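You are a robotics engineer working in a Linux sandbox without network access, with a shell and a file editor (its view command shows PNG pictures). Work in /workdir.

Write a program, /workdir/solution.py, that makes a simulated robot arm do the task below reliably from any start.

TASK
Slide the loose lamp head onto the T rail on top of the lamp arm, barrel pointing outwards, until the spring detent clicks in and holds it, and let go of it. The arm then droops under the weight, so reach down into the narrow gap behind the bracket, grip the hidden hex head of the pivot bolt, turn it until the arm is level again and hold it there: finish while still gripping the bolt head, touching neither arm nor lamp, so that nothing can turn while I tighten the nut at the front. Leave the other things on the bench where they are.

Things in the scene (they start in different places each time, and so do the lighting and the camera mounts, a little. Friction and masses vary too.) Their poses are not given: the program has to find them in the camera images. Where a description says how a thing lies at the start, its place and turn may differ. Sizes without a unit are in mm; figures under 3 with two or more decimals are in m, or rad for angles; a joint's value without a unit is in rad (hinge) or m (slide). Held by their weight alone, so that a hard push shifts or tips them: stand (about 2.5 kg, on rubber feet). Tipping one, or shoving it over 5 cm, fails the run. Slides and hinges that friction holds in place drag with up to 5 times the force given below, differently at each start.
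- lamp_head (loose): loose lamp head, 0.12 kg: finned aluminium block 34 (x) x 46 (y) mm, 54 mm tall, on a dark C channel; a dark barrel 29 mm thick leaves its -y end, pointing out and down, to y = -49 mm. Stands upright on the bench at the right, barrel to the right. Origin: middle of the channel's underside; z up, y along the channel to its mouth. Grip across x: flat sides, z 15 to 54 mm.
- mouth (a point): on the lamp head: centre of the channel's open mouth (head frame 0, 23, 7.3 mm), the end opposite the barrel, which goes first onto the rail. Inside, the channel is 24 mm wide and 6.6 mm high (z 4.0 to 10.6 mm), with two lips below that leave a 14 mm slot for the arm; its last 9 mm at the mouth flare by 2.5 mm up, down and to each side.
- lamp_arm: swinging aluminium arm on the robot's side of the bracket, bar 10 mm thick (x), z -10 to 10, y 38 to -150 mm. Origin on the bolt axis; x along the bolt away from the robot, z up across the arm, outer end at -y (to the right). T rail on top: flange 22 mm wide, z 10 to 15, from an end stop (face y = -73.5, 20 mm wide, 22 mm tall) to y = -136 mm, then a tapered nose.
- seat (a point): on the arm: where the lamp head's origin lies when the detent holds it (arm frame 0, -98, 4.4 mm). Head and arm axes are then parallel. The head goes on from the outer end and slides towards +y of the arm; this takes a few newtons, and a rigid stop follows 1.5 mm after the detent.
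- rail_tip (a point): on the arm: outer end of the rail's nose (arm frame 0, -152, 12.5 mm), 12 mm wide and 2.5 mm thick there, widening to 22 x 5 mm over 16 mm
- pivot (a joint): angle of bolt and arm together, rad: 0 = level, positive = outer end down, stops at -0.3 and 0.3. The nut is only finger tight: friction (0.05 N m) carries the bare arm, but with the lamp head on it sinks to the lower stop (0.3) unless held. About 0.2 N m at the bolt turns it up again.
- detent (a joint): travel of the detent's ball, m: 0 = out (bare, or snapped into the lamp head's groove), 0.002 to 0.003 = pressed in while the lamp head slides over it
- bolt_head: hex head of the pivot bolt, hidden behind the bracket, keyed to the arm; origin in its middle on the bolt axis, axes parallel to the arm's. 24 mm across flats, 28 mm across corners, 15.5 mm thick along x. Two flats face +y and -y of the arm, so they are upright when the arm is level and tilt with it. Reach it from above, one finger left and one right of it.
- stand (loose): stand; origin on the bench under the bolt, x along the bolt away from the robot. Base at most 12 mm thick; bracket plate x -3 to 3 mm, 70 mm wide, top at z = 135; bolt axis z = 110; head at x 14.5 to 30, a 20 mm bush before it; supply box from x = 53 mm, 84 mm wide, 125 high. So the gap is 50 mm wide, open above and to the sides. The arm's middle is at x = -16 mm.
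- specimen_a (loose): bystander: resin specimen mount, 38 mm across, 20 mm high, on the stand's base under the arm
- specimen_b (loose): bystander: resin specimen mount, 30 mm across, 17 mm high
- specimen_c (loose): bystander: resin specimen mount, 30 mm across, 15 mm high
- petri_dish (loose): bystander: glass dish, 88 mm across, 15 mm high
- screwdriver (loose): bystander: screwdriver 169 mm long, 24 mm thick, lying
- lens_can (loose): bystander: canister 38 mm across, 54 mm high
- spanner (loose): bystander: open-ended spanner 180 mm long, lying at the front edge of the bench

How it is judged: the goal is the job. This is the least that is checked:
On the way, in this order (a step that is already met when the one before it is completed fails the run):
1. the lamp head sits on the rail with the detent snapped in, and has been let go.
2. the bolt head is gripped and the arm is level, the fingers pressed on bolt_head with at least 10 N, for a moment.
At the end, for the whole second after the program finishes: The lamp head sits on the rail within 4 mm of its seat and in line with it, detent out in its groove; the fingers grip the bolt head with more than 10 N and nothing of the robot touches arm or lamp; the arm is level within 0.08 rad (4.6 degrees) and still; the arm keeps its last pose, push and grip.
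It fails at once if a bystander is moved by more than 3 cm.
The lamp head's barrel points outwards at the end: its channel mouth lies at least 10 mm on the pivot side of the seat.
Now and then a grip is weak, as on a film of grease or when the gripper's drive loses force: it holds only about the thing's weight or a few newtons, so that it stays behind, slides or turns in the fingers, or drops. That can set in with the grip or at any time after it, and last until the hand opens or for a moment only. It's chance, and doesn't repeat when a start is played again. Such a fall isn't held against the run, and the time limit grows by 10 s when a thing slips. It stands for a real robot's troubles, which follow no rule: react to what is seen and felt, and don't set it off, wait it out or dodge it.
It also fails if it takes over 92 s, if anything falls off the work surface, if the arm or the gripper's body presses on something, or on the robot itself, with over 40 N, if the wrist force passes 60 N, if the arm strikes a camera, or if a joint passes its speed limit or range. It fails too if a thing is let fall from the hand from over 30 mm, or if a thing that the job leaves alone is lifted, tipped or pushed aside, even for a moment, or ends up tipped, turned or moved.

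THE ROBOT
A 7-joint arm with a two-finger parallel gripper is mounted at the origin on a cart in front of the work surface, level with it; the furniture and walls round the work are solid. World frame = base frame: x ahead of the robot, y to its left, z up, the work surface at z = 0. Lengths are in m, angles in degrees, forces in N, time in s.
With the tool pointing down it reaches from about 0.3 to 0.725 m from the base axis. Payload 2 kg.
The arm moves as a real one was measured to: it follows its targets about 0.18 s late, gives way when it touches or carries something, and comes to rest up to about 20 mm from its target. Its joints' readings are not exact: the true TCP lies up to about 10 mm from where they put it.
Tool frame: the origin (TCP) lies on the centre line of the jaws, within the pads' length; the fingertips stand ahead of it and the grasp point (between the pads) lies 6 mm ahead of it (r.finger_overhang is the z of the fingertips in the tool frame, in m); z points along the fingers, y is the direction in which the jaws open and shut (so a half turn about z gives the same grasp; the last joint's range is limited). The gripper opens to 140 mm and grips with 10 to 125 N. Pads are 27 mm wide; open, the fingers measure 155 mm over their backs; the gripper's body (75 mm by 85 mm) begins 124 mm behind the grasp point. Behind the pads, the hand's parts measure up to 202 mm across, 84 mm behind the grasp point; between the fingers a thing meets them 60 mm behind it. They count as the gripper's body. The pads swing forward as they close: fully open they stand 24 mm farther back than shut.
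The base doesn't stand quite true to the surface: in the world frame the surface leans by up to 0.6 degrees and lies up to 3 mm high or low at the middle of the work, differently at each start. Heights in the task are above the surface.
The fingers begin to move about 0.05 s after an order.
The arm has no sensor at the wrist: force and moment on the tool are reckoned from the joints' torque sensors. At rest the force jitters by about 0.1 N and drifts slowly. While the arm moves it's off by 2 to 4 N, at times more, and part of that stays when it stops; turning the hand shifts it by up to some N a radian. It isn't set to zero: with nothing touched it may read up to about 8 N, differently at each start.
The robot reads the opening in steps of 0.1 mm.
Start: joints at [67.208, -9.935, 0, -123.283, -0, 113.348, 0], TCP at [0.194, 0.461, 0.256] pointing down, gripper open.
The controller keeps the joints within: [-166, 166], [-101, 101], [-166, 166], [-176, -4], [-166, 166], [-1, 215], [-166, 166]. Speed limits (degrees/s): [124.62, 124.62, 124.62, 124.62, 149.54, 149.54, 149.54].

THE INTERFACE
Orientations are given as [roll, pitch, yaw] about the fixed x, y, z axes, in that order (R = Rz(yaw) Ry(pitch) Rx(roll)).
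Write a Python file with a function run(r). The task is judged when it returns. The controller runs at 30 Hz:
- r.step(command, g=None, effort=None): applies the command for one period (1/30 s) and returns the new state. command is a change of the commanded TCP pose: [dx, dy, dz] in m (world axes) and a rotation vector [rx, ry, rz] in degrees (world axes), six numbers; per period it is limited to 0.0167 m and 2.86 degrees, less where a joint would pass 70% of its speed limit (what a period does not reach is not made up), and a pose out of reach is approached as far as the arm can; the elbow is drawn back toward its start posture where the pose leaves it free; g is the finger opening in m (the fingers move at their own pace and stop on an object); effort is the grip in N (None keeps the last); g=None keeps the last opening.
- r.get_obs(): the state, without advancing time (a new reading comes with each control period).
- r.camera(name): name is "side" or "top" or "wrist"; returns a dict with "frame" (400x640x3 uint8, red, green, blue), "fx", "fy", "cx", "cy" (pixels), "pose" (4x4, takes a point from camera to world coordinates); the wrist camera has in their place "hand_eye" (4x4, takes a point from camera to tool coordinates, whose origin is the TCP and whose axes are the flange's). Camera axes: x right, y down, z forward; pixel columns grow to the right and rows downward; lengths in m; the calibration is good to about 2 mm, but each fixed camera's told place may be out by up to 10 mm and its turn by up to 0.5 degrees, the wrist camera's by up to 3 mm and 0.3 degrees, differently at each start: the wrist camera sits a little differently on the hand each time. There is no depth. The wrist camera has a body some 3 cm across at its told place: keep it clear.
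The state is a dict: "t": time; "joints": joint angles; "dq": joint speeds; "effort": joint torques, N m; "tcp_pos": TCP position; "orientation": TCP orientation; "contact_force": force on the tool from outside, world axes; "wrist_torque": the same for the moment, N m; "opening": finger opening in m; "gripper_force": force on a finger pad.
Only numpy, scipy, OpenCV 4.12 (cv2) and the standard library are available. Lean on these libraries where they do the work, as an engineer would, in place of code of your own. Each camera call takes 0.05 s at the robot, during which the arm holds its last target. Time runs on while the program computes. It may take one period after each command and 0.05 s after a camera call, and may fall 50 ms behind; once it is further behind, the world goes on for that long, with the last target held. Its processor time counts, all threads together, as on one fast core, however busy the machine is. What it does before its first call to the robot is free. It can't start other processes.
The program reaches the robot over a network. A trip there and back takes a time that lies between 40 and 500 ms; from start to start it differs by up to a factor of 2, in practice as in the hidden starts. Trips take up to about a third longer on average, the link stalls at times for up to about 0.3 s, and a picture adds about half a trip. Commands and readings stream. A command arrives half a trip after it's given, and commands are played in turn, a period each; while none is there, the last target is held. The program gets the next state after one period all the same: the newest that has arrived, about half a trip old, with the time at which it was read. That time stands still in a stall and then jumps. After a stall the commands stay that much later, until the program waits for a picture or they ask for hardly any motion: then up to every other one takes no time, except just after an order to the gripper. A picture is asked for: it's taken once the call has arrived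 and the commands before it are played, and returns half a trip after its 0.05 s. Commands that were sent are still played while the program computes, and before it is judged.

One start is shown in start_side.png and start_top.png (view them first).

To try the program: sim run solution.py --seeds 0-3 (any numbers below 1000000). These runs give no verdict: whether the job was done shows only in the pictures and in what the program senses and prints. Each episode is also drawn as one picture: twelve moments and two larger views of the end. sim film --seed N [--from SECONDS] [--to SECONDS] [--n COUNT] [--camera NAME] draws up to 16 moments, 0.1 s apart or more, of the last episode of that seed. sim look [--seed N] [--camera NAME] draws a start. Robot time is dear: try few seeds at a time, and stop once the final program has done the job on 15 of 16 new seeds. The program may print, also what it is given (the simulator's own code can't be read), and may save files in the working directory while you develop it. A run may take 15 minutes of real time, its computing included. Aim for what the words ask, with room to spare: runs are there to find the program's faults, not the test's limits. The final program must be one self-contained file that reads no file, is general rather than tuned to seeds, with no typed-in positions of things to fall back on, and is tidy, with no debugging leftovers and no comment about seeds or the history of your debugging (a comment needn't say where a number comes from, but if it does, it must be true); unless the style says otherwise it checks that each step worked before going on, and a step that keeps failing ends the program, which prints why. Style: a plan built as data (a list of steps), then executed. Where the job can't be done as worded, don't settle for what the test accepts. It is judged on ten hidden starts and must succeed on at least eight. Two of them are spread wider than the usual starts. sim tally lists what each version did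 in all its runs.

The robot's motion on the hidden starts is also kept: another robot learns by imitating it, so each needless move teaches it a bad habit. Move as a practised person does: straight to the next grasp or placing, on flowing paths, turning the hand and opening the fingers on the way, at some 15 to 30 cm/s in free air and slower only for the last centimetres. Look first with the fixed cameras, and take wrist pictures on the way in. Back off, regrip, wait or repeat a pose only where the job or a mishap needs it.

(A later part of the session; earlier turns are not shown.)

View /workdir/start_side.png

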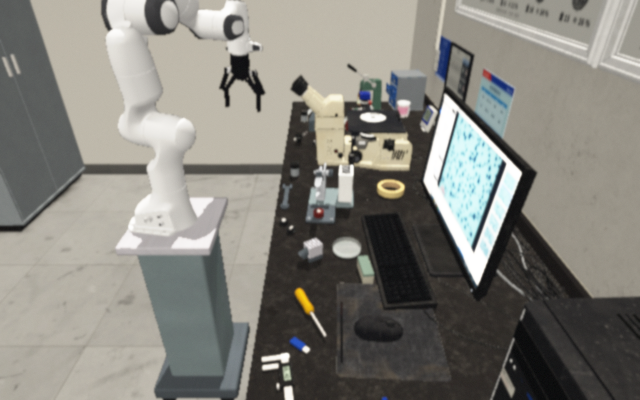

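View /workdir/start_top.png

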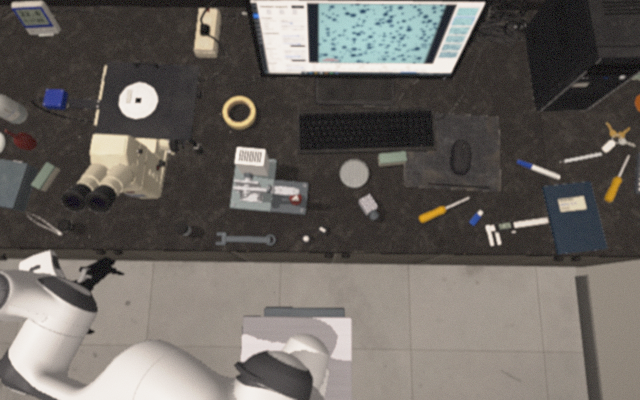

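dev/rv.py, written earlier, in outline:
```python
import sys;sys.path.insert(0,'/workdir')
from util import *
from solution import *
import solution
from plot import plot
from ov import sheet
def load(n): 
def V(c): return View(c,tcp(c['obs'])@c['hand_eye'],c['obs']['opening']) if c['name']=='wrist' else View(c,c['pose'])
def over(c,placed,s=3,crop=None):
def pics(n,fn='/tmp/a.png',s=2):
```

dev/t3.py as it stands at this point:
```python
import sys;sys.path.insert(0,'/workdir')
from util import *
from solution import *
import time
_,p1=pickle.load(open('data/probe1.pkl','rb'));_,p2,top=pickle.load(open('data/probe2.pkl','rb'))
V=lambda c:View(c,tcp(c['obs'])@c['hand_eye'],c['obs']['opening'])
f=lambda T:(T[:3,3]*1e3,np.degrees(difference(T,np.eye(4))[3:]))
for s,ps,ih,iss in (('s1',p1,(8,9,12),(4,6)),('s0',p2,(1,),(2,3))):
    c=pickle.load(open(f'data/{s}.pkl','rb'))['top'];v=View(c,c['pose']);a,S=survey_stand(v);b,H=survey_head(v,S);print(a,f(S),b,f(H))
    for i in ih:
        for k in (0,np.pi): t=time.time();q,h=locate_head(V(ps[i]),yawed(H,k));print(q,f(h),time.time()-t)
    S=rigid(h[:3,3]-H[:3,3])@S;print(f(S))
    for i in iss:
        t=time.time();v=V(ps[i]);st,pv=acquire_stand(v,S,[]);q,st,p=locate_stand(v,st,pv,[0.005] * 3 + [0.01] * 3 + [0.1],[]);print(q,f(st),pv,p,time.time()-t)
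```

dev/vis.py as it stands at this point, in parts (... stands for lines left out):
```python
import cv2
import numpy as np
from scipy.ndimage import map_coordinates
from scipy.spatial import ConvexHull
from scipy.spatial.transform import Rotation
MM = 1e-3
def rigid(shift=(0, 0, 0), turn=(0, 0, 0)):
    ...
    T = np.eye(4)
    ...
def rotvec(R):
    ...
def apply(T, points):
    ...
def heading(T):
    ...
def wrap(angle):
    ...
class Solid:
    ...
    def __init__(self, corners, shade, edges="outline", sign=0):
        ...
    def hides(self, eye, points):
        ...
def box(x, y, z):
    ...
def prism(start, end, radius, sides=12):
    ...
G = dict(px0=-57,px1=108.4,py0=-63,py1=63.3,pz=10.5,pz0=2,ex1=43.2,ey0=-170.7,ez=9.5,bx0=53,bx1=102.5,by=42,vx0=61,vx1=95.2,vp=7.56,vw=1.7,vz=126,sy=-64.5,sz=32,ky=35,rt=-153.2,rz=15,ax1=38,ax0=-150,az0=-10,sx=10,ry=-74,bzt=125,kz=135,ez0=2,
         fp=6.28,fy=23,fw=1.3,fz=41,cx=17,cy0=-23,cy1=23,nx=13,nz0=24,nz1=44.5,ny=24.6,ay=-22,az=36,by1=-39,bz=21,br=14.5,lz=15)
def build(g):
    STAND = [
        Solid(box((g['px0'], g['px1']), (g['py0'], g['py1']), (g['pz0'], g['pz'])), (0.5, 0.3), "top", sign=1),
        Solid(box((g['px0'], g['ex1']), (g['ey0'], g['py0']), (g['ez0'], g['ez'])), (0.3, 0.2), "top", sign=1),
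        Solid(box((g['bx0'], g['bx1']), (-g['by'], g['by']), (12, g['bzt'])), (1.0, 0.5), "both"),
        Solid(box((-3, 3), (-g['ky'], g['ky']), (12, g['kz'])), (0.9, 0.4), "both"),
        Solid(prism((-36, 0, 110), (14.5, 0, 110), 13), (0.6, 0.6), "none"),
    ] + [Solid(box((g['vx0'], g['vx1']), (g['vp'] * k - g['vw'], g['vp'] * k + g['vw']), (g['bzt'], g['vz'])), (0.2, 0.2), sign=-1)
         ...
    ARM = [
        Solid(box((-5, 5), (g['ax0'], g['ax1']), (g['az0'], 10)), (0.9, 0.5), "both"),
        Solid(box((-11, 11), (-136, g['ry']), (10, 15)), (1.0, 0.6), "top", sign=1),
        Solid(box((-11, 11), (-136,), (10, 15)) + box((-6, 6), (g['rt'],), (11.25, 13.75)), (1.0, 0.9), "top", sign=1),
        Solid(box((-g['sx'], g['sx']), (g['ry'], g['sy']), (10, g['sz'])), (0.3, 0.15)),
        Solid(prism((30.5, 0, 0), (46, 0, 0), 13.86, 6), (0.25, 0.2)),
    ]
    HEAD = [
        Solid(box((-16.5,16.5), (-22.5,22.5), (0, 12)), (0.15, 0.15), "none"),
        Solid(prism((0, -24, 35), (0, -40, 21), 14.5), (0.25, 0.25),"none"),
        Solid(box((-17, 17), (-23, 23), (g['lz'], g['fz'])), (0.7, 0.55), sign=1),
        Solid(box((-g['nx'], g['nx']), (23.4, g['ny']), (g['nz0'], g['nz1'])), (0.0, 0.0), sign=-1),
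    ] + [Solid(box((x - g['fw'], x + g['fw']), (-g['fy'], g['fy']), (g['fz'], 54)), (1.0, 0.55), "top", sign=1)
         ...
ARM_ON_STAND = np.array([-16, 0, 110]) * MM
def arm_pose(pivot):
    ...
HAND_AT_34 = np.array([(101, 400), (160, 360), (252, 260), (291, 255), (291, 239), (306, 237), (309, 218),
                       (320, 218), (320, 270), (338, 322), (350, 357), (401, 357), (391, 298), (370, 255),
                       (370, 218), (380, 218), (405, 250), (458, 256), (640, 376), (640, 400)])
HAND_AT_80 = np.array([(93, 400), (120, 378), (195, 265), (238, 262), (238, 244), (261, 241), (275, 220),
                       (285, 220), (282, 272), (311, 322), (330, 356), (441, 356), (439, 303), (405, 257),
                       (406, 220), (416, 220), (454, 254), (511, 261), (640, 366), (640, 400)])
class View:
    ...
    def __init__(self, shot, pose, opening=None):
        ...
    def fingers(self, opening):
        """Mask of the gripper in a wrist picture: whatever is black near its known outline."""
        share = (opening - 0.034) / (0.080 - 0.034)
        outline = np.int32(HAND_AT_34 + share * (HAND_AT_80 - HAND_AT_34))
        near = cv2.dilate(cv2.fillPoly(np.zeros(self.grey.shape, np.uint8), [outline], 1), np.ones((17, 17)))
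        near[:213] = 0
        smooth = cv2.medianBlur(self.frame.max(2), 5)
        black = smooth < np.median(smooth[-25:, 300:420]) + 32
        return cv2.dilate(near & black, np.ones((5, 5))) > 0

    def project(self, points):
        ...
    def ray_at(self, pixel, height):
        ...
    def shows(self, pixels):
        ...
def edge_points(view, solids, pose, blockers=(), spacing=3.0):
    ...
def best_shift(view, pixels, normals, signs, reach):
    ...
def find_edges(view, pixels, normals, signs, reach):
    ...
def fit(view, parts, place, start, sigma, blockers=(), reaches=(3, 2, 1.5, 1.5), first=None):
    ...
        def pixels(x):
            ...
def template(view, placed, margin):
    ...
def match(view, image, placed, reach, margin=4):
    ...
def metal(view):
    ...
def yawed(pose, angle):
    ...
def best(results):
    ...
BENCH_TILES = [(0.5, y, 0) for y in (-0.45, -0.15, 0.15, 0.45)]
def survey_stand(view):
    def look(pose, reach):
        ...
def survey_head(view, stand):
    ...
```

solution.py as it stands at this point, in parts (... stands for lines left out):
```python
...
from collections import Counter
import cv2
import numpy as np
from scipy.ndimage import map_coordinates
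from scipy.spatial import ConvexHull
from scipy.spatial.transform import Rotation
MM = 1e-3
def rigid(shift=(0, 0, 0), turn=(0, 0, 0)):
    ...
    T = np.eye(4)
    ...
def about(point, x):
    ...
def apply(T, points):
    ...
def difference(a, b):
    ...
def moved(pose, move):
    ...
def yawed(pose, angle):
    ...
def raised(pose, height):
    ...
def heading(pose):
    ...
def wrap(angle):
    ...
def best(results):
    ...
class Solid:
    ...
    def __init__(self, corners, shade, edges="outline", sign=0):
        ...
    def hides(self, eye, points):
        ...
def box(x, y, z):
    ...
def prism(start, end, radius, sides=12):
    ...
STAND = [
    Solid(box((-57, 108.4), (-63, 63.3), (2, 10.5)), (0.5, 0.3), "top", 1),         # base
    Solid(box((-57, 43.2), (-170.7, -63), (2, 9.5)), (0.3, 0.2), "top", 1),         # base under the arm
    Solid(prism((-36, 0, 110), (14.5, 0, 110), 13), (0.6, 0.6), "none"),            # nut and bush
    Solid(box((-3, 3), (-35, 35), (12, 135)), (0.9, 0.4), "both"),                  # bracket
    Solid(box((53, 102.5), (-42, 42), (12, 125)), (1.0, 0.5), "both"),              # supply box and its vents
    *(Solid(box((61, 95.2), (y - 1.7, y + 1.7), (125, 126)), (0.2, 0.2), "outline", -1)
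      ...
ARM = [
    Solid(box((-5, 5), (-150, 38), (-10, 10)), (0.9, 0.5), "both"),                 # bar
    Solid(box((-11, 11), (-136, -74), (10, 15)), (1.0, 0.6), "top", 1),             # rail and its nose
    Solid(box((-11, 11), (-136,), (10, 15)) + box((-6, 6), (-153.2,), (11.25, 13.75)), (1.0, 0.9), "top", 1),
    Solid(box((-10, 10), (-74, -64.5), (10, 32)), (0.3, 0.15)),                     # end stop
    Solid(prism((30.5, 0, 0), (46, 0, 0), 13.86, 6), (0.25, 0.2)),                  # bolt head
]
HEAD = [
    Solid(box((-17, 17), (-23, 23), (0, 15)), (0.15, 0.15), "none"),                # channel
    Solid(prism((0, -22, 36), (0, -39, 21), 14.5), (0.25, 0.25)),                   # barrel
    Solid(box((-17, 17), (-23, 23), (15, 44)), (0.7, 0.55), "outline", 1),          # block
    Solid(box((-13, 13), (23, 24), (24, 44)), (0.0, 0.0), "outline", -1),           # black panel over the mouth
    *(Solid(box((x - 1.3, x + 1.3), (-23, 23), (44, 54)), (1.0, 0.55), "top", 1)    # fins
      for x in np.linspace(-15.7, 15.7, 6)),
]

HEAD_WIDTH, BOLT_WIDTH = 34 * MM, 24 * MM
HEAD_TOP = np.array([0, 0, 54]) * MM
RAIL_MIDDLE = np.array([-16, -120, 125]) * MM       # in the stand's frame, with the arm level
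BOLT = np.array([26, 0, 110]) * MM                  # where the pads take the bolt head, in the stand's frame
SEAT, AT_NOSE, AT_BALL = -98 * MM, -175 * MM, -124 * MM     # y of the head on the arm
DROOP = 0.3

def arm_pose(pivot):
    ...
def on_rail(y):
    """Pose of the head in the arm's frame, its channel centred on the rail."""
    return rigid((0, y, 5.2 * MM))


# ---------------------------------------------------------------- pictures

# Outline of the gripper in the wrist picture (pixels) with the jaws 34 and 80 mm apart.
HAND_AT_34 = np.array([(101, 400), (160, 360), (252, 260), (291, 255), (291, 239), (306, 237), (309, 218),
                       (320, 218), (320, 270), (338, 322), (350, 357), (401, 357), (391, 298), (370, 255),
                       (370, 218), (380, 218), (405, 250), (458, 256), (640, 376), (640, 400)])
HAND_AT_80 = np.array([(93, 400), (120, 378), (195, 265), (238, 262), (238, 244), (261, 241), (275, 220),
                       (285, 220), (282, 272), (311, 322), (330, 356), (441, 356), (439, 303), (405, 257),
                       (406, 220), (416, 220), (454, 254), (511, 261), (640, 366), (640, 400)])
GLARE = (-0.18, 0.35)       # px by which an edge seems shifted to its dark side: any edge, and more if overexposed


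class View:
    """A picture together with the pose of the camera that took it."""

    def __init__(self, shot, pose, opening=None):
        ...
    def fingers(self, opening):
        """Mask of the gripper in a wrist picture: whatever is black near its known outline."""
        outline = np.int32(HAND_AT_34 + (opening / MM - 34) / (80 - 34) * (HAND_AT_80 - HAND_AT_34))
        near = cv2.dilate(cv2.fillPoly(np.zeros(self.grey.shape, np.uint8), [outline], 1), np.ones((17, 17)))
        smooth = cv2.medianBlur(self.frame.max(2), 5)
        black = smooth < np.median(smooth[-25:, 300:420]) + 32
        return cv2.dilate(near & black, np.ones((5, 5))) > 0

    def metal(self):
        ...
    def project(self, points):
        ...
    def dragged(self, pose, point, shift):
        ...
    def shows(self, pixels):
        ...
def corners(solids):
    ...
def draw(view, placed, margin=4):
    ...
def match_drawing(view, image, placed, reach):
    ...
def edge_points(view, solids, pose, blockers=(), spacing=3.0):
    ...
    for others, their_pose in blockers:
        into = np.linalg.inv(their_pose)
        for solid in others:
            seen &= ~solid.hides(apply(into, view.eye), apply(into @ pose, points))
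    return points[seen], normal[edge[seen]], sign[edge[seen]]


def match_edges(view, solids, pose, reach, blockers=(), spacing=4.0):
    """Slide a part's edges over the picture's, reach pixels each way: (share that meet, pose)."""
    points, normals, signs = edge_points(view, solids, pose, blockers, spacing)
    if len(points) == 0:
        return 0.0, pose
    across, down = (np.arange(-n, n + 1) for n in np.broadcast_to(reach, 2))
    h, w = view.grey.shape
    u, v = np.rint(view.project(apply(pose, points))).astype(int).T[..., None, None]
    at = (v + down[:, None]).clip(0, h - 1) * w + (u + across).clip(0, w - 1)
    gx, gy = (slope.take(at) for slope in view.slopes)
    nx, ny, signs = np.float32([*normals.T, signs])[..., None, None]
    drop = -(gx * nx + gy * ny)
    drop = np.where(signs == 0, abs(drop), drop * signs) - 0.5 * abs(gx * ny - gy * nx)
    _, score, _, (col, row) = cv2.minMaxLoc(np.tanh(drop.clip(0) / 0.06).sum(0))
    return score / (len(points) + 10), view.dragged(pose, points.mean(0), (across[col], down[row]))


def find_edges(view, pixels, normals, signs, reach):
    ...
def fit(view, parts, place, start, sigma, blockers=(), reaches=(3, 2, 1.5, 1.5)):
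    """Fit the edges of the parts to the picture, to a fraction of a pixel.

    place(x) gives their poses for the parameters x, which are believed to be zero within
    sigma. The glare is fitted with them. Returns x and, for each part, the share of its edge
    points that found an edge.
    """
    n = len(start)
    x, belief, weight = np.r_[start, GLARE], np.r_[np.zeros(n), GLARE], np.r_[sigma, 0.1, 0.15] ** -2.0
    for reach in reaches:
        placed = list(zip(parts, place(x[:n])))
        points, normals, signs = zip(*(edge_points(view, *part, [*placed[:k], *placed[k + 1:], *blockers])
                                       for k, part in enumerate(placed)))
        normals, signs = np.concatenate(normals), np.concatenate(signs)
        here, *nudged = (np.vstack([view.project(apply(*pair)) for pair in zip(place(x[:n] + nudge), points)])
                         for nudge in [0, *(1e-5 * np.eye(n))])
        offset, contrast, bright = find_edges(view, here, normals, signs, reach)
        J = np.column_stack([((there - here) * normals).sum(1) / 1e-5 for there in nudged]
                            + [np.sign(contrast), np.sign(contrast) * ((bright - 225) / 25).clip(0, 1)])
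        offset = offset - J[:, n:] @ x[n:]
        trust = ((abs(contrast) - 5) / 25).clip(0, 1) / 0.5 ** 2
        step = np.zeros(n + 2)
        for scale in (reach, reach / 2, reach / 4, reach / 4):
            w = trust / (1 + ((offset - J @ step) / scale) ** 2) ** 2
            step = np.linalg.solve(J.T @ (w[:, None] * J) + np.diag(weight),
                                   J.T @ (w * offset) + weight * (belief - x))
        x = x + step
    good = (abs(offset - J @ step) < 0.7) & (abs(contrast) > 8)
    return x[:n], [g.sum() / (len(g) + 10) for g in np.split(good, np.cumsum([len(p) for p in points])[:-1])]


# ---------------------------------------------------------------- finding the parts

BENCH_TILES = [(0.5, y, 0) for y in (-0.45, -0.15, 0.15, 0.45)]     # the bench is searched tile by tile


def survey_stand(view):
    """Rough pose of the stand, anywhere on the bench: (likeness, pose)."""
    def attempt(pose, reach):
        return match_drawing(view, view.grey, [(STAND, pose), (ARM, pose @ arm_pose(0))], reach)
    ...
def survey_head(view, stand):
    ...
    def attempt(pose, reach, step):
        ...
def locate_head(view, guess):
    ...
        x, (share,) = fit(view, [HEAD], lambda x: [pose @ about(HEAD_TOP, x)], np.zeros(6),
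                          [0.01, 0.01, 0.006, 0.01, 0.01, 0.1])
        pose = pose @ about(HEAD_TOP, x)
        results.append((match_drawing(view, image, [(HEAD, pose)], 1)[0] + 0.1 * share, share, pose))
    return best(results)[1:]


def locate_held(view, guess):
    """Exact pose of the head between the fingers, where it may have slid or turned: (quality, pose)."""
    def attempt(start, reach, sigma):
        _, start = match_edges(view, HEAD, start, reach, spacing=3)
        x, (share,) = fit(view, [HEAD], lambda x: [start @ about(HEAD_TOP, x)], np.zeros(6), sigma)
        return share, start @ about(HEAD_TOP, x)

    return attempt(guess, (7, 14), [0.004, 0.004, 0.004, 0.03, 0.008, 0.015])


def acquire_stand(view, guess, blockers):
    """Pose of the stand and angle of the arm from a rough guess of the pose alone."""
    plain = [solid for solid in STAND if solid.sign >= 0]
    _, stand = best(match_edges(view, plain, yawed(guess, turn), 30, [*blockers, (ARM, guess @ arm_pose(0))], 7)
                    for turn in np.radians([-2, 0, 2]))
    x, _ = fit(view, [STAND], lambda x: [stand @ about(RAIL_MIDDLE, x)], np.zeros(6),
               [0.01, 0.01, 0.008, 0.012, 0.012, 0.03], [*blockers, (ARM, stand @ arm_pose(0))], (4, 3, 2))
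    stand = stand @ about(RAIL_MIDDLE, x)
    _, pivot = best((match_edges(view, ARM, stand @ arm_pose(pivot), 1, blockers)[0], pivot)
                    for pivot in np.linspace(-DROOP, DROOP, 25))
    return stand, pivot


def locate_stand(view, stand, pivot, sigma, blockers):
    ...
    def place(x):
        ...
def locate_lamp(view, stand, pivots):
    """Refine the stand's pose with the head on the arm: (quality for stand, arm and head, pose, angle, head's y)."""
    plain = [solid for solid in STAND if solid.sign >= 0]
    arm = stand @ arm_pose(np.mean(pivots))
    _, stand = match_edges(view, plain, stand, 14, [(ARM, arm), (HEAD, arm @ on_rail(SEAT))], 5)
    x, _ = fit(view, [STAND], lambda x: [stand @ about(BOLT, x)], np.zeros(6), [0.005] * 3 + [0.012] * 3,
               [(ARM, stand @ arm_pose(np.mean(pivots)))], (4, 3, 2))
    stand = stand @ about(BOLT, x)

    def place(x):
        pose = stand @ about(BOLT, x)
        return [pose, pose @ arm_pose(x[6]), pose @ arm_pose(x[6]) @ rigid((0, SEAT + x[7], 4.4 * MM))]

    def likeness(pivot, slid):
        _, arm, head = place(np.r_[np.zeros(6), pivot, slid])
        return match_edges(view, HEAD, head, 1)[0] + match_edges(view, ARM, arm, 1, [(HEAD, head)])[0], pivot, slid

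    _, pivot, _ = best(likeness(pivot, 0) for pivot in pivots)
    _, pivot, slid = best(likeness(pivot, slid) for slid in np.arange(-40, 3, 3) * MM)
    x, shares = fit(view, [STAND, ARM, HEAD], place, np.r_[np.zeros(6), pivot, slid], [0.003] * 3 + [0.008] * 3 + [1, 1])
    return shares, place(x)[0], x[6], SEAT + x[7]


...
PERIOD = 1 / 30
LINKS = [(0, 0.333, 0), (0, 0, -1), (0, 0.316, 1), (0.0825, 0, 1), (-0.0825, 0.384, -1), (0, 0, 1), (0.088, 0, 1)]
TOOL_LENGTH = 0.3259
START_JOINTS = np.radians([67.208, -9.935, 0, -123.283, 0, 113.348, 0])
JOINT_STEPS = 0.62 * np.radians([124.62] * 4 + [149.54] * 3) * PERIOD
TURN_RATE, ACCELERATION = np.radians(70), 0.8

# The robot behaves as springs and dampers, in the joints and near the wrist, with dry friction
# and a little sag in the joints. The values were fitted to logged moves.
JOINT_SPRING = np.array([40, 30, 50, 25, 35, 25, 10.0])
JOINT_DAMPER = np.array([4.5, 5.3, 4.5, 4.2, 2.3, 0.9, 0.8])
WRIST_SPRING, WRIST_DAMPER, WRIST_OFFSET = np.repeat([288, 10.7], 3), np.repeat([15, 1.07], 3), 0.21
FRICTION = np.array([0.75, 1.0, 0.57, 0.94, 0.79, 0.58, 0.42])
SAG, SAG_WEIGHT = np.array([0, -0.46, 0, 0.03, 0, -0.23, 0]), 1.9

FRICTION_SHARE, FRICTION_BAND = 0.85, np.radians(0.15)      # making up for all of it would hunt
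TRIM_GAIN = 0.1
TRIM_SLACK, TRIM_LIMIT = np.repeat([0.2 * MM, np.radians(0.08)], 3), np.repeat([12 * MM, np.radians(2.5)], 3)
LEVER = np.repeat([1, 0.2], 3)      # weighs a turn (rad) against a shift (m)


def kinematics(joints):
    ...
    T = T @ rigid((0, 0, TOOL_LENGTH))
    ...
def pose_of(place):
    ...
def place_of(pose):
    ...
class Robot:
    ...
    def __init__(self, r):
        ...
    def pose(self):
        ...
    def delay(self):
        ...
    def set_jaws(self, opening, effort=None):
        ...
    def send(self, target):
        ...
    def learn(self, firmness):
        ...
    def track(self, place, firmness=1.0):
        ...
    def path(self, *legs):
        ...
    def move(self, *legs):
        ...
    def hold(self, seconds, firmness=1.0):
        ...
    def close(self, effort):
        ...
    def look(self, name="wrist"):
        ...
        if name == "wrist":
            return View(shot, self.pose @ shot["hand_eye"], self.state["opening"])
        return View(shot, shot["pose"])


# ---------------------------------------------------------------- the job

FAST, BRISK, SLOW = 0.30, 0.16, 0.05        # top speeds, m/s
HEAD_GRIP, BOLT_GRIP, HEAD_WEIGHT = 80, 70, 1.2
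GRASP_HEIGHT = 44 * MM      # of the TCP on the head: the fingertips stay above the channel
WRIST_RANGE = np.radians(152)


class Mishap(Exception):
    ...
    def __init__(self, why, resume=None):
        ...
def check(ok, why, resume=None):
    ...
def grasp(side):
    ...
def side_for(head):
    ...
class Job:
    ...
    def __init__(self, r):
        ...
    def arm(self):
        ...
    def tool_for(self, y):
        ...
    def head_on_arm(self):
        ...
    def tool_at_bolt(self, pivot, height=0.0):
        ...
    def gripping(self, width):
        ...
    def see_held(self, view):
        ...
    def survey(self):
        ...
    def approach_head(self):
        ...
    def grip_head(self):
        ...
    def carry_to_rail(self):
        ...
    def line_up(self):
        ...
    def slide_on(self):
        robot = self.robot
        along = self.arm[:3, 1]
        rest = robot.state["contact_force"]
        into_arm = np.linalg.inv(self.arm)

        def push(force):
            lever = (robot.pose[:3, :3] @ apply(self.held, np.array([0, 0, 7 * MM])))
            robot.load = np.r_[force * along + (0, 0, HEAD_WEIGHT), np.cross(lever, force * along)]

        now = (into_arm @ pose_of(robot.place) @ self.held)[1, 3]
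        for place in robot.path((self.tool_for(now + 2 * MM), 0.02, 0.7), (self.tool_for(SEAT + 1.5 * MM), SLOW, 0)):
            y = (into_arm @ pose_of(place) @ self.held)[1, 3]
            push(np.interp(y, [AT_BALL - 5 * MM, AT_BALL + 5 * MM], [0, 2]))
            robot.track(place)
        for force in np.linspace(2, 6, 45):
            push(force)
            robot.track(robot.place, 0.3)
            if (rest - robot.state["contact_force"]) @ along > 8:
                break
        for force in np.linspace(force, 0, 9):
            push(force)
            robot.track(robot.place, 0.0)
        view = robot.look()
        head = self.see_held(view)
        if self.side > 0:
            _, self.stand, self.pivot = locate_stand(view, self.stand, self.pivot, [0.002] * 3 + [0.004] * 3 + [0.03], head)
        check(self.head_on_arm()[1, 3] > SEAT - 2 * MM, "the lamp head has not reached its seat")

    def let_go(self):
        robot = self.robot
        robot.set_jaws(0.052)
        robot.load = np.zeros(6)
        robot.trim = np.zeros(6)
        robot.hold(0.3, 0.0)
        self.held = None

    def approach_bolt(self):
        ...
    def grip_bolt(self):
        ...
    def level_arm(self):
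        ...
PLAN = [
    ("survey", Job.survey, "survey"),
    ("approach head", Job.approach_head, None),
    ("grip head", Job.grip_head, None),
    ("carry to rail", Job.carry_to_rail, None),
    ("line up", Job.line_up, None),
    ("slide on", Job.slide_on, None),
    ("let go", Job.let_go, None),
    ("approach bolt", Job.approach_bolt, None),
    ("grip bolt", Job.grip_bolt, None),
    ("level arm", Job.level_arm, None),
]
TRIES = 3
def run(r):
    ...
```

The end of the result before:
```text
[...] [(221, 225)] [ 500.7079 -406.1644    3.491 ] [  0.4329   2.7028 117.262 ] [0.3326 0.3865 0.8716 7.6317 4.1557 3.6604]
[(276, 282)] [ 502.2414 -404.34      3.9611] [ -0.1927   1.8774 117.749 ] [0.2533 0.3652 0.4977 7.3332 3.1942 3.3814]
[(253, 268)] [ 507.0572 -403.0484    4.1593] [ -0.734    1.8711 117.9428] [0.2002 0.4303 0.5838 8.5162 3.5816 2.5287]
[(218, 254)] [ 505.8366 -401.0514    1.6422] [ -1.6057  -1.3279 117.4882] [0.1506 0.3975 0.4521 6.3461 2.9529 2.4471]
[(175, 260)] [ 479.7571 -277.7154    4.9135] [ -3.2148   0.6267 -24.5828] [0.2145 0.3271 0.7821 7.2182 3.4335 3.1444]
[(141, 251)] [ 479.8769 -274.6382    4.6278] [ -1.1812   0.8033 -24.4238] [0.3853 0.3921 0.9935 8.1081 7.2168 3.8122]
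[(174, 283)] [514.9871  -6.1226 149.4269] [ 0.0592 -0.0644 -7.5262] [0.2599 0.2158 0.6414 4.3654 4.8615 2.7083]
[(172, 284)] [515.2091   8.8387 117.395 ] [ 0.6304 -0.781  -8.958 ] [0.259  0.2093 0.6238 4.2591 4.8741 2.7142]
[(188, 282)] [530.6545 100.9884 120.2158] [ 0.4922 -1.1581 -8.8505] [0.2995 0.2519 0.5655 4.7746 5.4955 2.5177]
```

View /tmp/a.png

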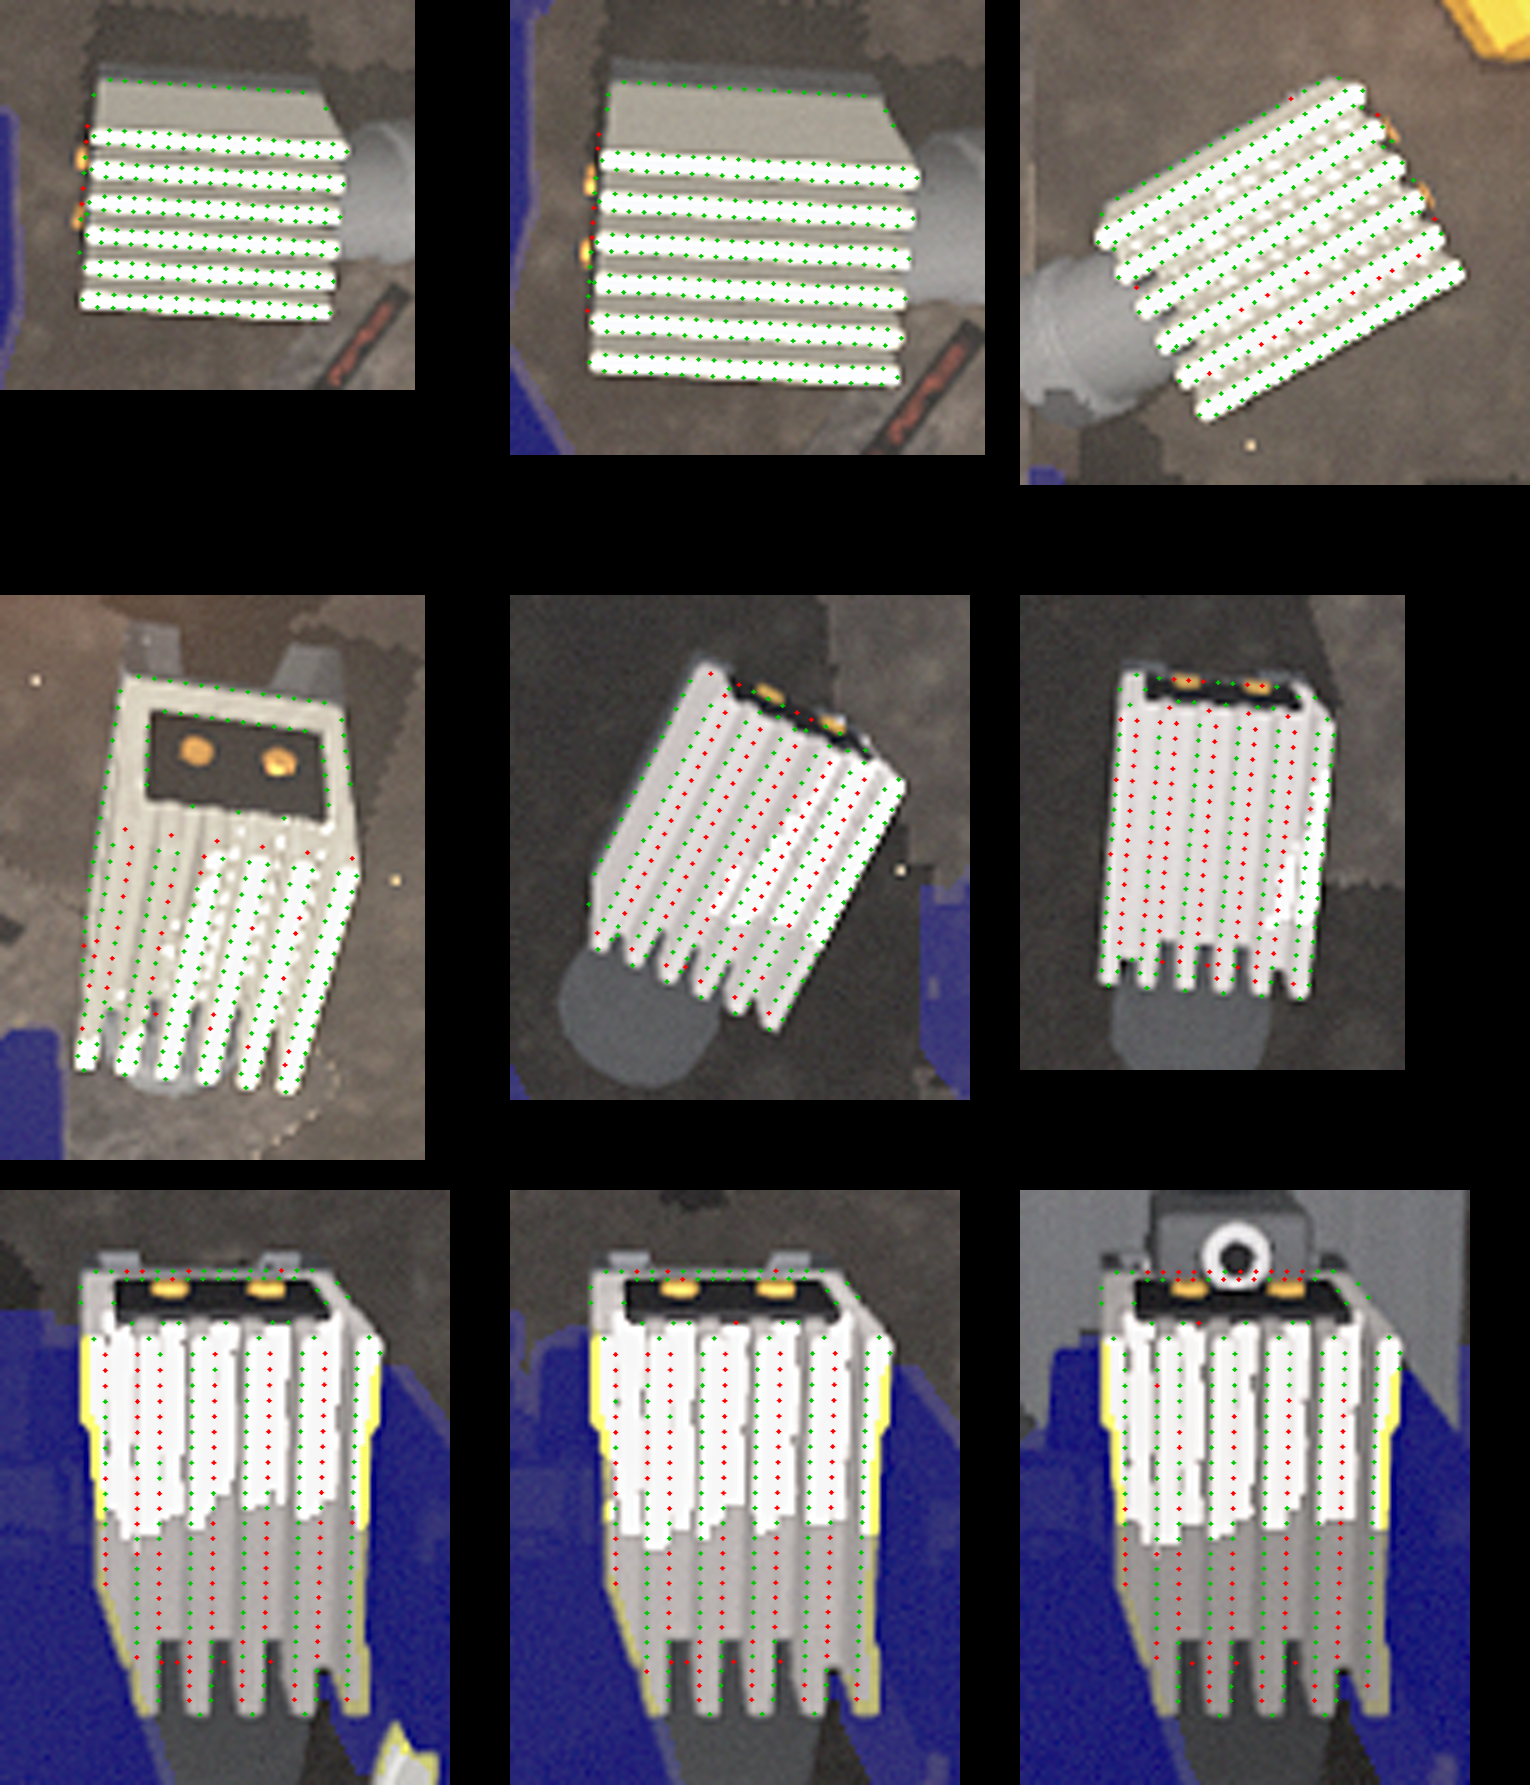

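```bash
cd /workdir; sim film --seed 0 --from 18.9 --to 20.0 --n 12 --camera wrist
```

```text
picture: /workdir/pics/part_0_0.png
```

View /workdir/pics/part_0_0.png

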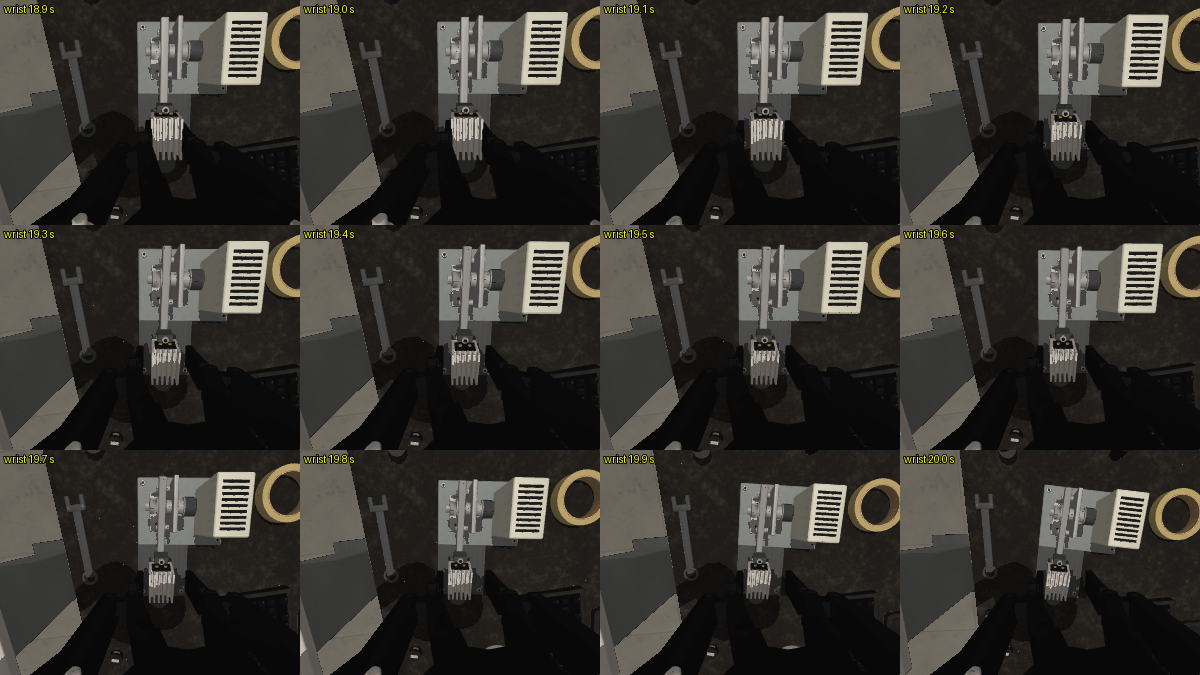

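```bash
cd /workdir; sim tally | tail -3; python3 - <<'E'
s=open('solution.py').read()
def rep(a,b,n=1):
    global s
    assert s.count(a)>=1,a
    s=s.replace(a,b)
def between(a,b,new):
    global s
    i=s.index(a);j=s.index(b,i);s=s[:i]+new+s[j:]
between('HEAD = [','HEAD_WIDTH,','''HEAD = [
    Solid(box((-16.5, 16.5), (-22.5, 22.5), (0, 12)), (0.15, 0.15), "none"),        # channel
    Solid(prism((0, -24, 35), (0, -40, 21), 14.5), (0.25, 0.25), "none"),           # barrel
    Solid(box((-17, 17), (-23, 23), (14.5, 40)), (0.7, 0.55), "outline", 1),        # block
    Solid(box((-13, 13), (23.5, 24.1), (24.9, 46.8)), (0.0, 0.0), "outline", -1),   # black panel over the mouth
    *(Solid(box((x - 1.3, x + 1.3), (-23.1, 23.1), (40, 54)), (1.0, 0.55), "top", 1)    # fins
      for x in 6.3 * np.arange(-2.5, 3)),
]

''')
rep("        smooth = cv2.medianBlur(self.frame.max(2), 5)","        near[:213] = 0\n        smooth = cv2.medianBlur(self.frame.max(2), 5)")
rep("GLARE = (-0.18, 0.35) ","GLARE = (-0.14, 0.37) ")
rep('''def match_edges(''','''def votes(normals):
    """Weights of edge points that give few edges across as much say as many edges along. They sum to under 1."""
    weights = 1 / (((normals @ normals.T) ** 2 > 0.8).sum(1) + 20)
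    return weights / (weights.sum() + 0.1)


def match_edges(''')
rep('''    _, score, _, (col, row) = cv2.minMaxLoc(np.tanh(drop.clip(0) / 0.06).sum(0))
    return score / (len(points) + 10), view''','''    _, score, _, (col, row) = cv2.minMaxLoc(np.tensordot(votes(normals), np.tanh(drop.clip(0) / 0.06), 1))
    return score, view''')
rep('''    return x[:n], [g.sum() / (len(g) + 10) for g in np.split(good, np.cumsum([len(p) for p in points])[:-1])]''',
'''    cuts = np.cumsum([len(p) for p in points])[:-1]
    return x[:n], [votes(some) @ met for some, met in zip(np.split(normals, cuts), np.split(good, cuts))]''')
between('def locate_held(','def acquire_stand(','''def locate_held(view, guess):
    """Exact pose of the head between the fingers, where it may have slid or turned: (quality, pose)."""
    def refine(start, pitch_sigma):
        x, (share,) = fit(view, [HEAD], lambda x: [start @ about(HEAD_TOP, x)], np.zeros(6),
                          [0.004, 0.004, 0.004, pitch_sigma, 0.008, 0.015])
        return share, start @ about(HEAD_TOP, x)

    quality, head = refine(match_edges(view, HEAD, guess, (7, 9), spacing=3)[1], 0.015)
    if quality > HELD_WELL_SEEN:
        return quality, head
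    slipped = sorted((match_edges(view, HEAD, guess @ about(HEAD_TOP, np.r_[0, 0, -sunk, pitch, 0, 0]), (5, 55), spacing=5)
                      for sunk in np.arange(0, 31, 6) * MM for pitch in np.radians(range(-30, 31, 6))),
                     key=lambda result: -result[0])
    return best([(quality + 0.05, head), *(refine(start, 0.08) for _, start in slipped[:4])])


''')
rep("BENCH_TILES = [","HELD_WELL_SEEN = 0.5\nBENCH_TILES = [")
rep("np.arange(-40, 3, 3) * MM","np.arange(-40, 3, 2) * MM")
between('JOINT_SPRING = ','FRICTION_SHARE, F','''JOINT_SPRING = np.array([54, 40, 68, 34, 47, 34, 13.5])
JOINT_DAMPER = np.array([6.1, 7.2, 6.1, 5.7, 3.1, 1.2, 1.1])
WRIST_SPRING, WRIST_DAMPER, WRIST_OFFSET = np.repeat([390, 14.5], 3), np.repeat([20, 1.45], 3), 0.21
FRICTION = np.array([1.0, 1.35, 0.77, 1.27, 1.07, 0.78, 0.57])
SAG, SAG_WEIGHT = np.array([0, -0.62, 0, 0.04, 0, -0.31, 0]), 2.6

''')
rep("FRICTION_BAND = 0.85,","FRICTION_BAND = 0.75,")
rep("np.linspace(2, 6, 45)","np.linspace(2, 6, 30)")
rep("FAST, BRISK, SLOW = 0.30, 0.16, 0.05","FAST, BRISK, SLOW = 0.30, 0.16, 0.065")
rep("        robot.trim = np.zeros(6)\n        robot.hold(0.3, 0.0)","        robot.hold(0.2, 0.0)")
open('solution.py','w').write(s)
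E
cd dev; cat > t4.py <<'E'
from rv import *
L,P,E=load('1_8868')
f=lambda T:(T[:3,3]*1e3,np.degrees(difference(T,np.eye(4))[3:]))
c=P[1];q,h=locate_head(V(c),c['pre']['head']);print(q,f(h))
for c in P[2:5]:
    T=tcp(c['obs']);g=T@c['pre']['held']
    for d in ([0]*6,[0,.02,0,0,0,0],[0,-.012,.012,.2,0,0],[0,0,.02,0,0,0],[0,0,0,.1,0,0],[0,.006,0,0,0,0]):
        q,h=locate_held(V(c),g@about(HEAD_TOP,np.array(d,float)));print(c['step'],round(q,2),f(np.linalg.inv(g)@h))
c=P[5];q,s,p,y=locate_lamp(V(c),c['pre']['stand'],np.linspace(-.1,.3,17));print(q,f(s),p,y)
E
python3 t4.py; python3 t3.py
```

```text
version 3, dev/probe2.py: 1 runs, on seeds 0; peak wrist force 1 N, highest fall 0 mm, largest shift of a thing to be left alone 0 mm
version 4, dev/rec.py: 1 runs, on seeds 0; peak wrist force 8 N, highest fall 0 mm, largest shift of a thing to be left alone 0 mm
The program as it stands hasn't run.
0.5680927143640375 (array([ 480.5964, -273.352 ,    6.5886]), array([ -0.025 ,   0.1063, -24.1902]))
carry to rail 0.63 (array([ 0.0594,  0.7752, -0.8046]), array([0.0207, 0.0909, 0.3309]))
carry to rail 0.63 (array([ 0.0596,  0.7795, -0.8095]), array([0.0281, 0.0914, 0.3315]))
carry to rail 0.65 (array([ 0.0242,  0.8251, -0.2341]), array([-0.0824,  0.0573,  0.331 ]))
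carry to rail 0.63 (array([-0.0233,  1.0377,  0.5054]), array([0.0281, 0.0097, 0.353 ]))
carry to rail 0.59 (array([ 0.2235,  2.7525, -2.0079]), array([4.5516, 0.0314, 0.7035]))
carry to rail 0.63 (array([ 0.0592,  0.7755, -0.8   ]), array([0.0194, 0.0906, 0.3309]))
line up 0.61 (array([-0.0205,  0.3984, -0.9207]), array([0.7971, 0.119 , 0.0026]))
line up 0.63 (array([-0.0076,  0.6189, -1.0608]), array([1.1975, 0.1236, 0.0418]))
line up 0.63 (array([-0.0133,  0.5762, -0.9944]), array([1.103 , 0.1216, 0.0353]))
line up 0.59 (array([-0.0895,  0.5981,  0.404 ]), array([0.6886, 0.0249, 0.0201]))
line up 0.57 (array([ 0.1734,  2.1178, -1.7844]), array([ 4.5784, -0.0104,  0.3862]))
line up 0.61 (array([-0.0207,  0.3981, -0.9189]), array([0.7953, 0.1189, 0.0022]))
slide on 0.59 (array([ 0.0828,  0.034 , -0.1376]), array([ 0.2697, -0.0797,  0.0523]))
slide on 0.64 (array([ 0.088 ,  0.4926, -0.3973]), array([ 0.8351, -0.0522,  0.1246]))
slide on 0.63 (array([ 0.0773,  0.2826, -0.2747]), array([ 0.5771, -0.0558,  0.0854]))
slide on 0.59 (array([-0.0426,  0.2885,  0.6242]), array([ 0.3429, -0.0485,  0.0805]))
slide on 0.52 (array([ 0.3534,  2.3606, -1.7584]), array([ 5.2304, -0.2062,  0.5288]))
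slide on 0.59 (array([ 0.0831,  0.0358, -0.1386]), array([ 0.271 , -0.0799,  0.0529]))
[np.float64(0.7702802299865994), np.float64(0.555574290809778), np.float64(0.5877674382746889)] (array([563.4837, 194.5553,   6.8906]), array([-0.5387, -1.3356, -8.9758])) 0.28655033504153765 -0.09949161994708125
0.9272538423538208 (array([521.6455, 201.8526,  -0.    ]), array([0., 0., 8.])) 0.9743900895118713 (array([ 495.1724, -380.8554,   -0.    ]), array([  0.,   0., 120.]))
0.8454749855829349 (array([ 502.0455, -405.1693,    3.6372]), array([ -0.5279,   0.5824, 117.8913])) 0.06995630264282227
0.8454749855829349 (array([ 502.0455, -405.1693,    3.6372]), array([ -0.5279,   0.5824, 117.8913])) 0.07081198692321777
0.8630260617467727 (array([ 502.8281, -403.7944,    4.1381]), array([ -0.5924,   0.8715, 118.1177])) 0.07631826400756836
0.8630260617467727 (array([ 502.8281, -403.7944,    4.1381]), array([ -0.5924,   0.8715, 118.1177])) 0.07248759269714355
0.8268572181243412 (array([ 507.763 , -402.6158,    4.9174]), array([ -1.1395,   0.814 , 117.8369])) 0.07139706611633301
0.8268572181243412 (array([ 507.763 , -402.6158,    4.9174]), array([ -1.1395,   0.814 , 117.8369])) 0.07363128662109375
(array([534.2361, 180.0922,   4.9174]), array([0., 0., 8.]))
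[np.float64(0.9015206871343562), np.float64(0.6997983344679619)] (array([535.8618, 181.4067,   1.4649]), array([-0.9192, -0.802 ,  7.0347])) -0.025000000000000022 -0.07772409885851109 0.10881519317626953
[np.float64(0.7376041020305795), np.float64(0.6434314161829298)] (array([535.2837, 182.6808,  -0.3624]), array([-0.7655, -0.7383,  7.2848])) -0.07500000000000001 -0.08579726877310669 0.10741162300109863
0.9373555779457092 (array([563.6705, 201.023 ,  -0.    ]), array([ 0.,  0., -8.])) 0.9835622310638428 (array([ 483.7445, -269.3524,   -0.    ]), array([  0.,   0., -20.]))
0.6718452945406009 (array([ 480.7717, -275.6294,    4.4076]), array([ -0.0679,  -0.0127, -23.9969])) 0.0642235279083252
0.6718452945406009 (array([ 480.7717, -275.6294,    4.4076]), array([ -0.0679,  -0.0127, -23.9969])) 0.06704211235046387
(array([560.6977, 194.7461,   4.4076]), array([ 0.,  0., -8.]))
[np.float64(0.8408315982457263), np.float64(0.8065349763541567)] (array([564.2279, 191.6664,   4.3363]), array([-0.2907, -1.2322, -8.8751])) -0.025000000000000022 -0.009565190866683278 0.08600592613220215
[np.float64(0.8351289231228968), np.float64(0.6858795318766725)] (array([565.0593, 191.7578,   6.3302]), array([-0.6656, -1.2769, -9.1457])) -0.025000000000000022 -0.013467267746197319 0.11542558670043945
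```

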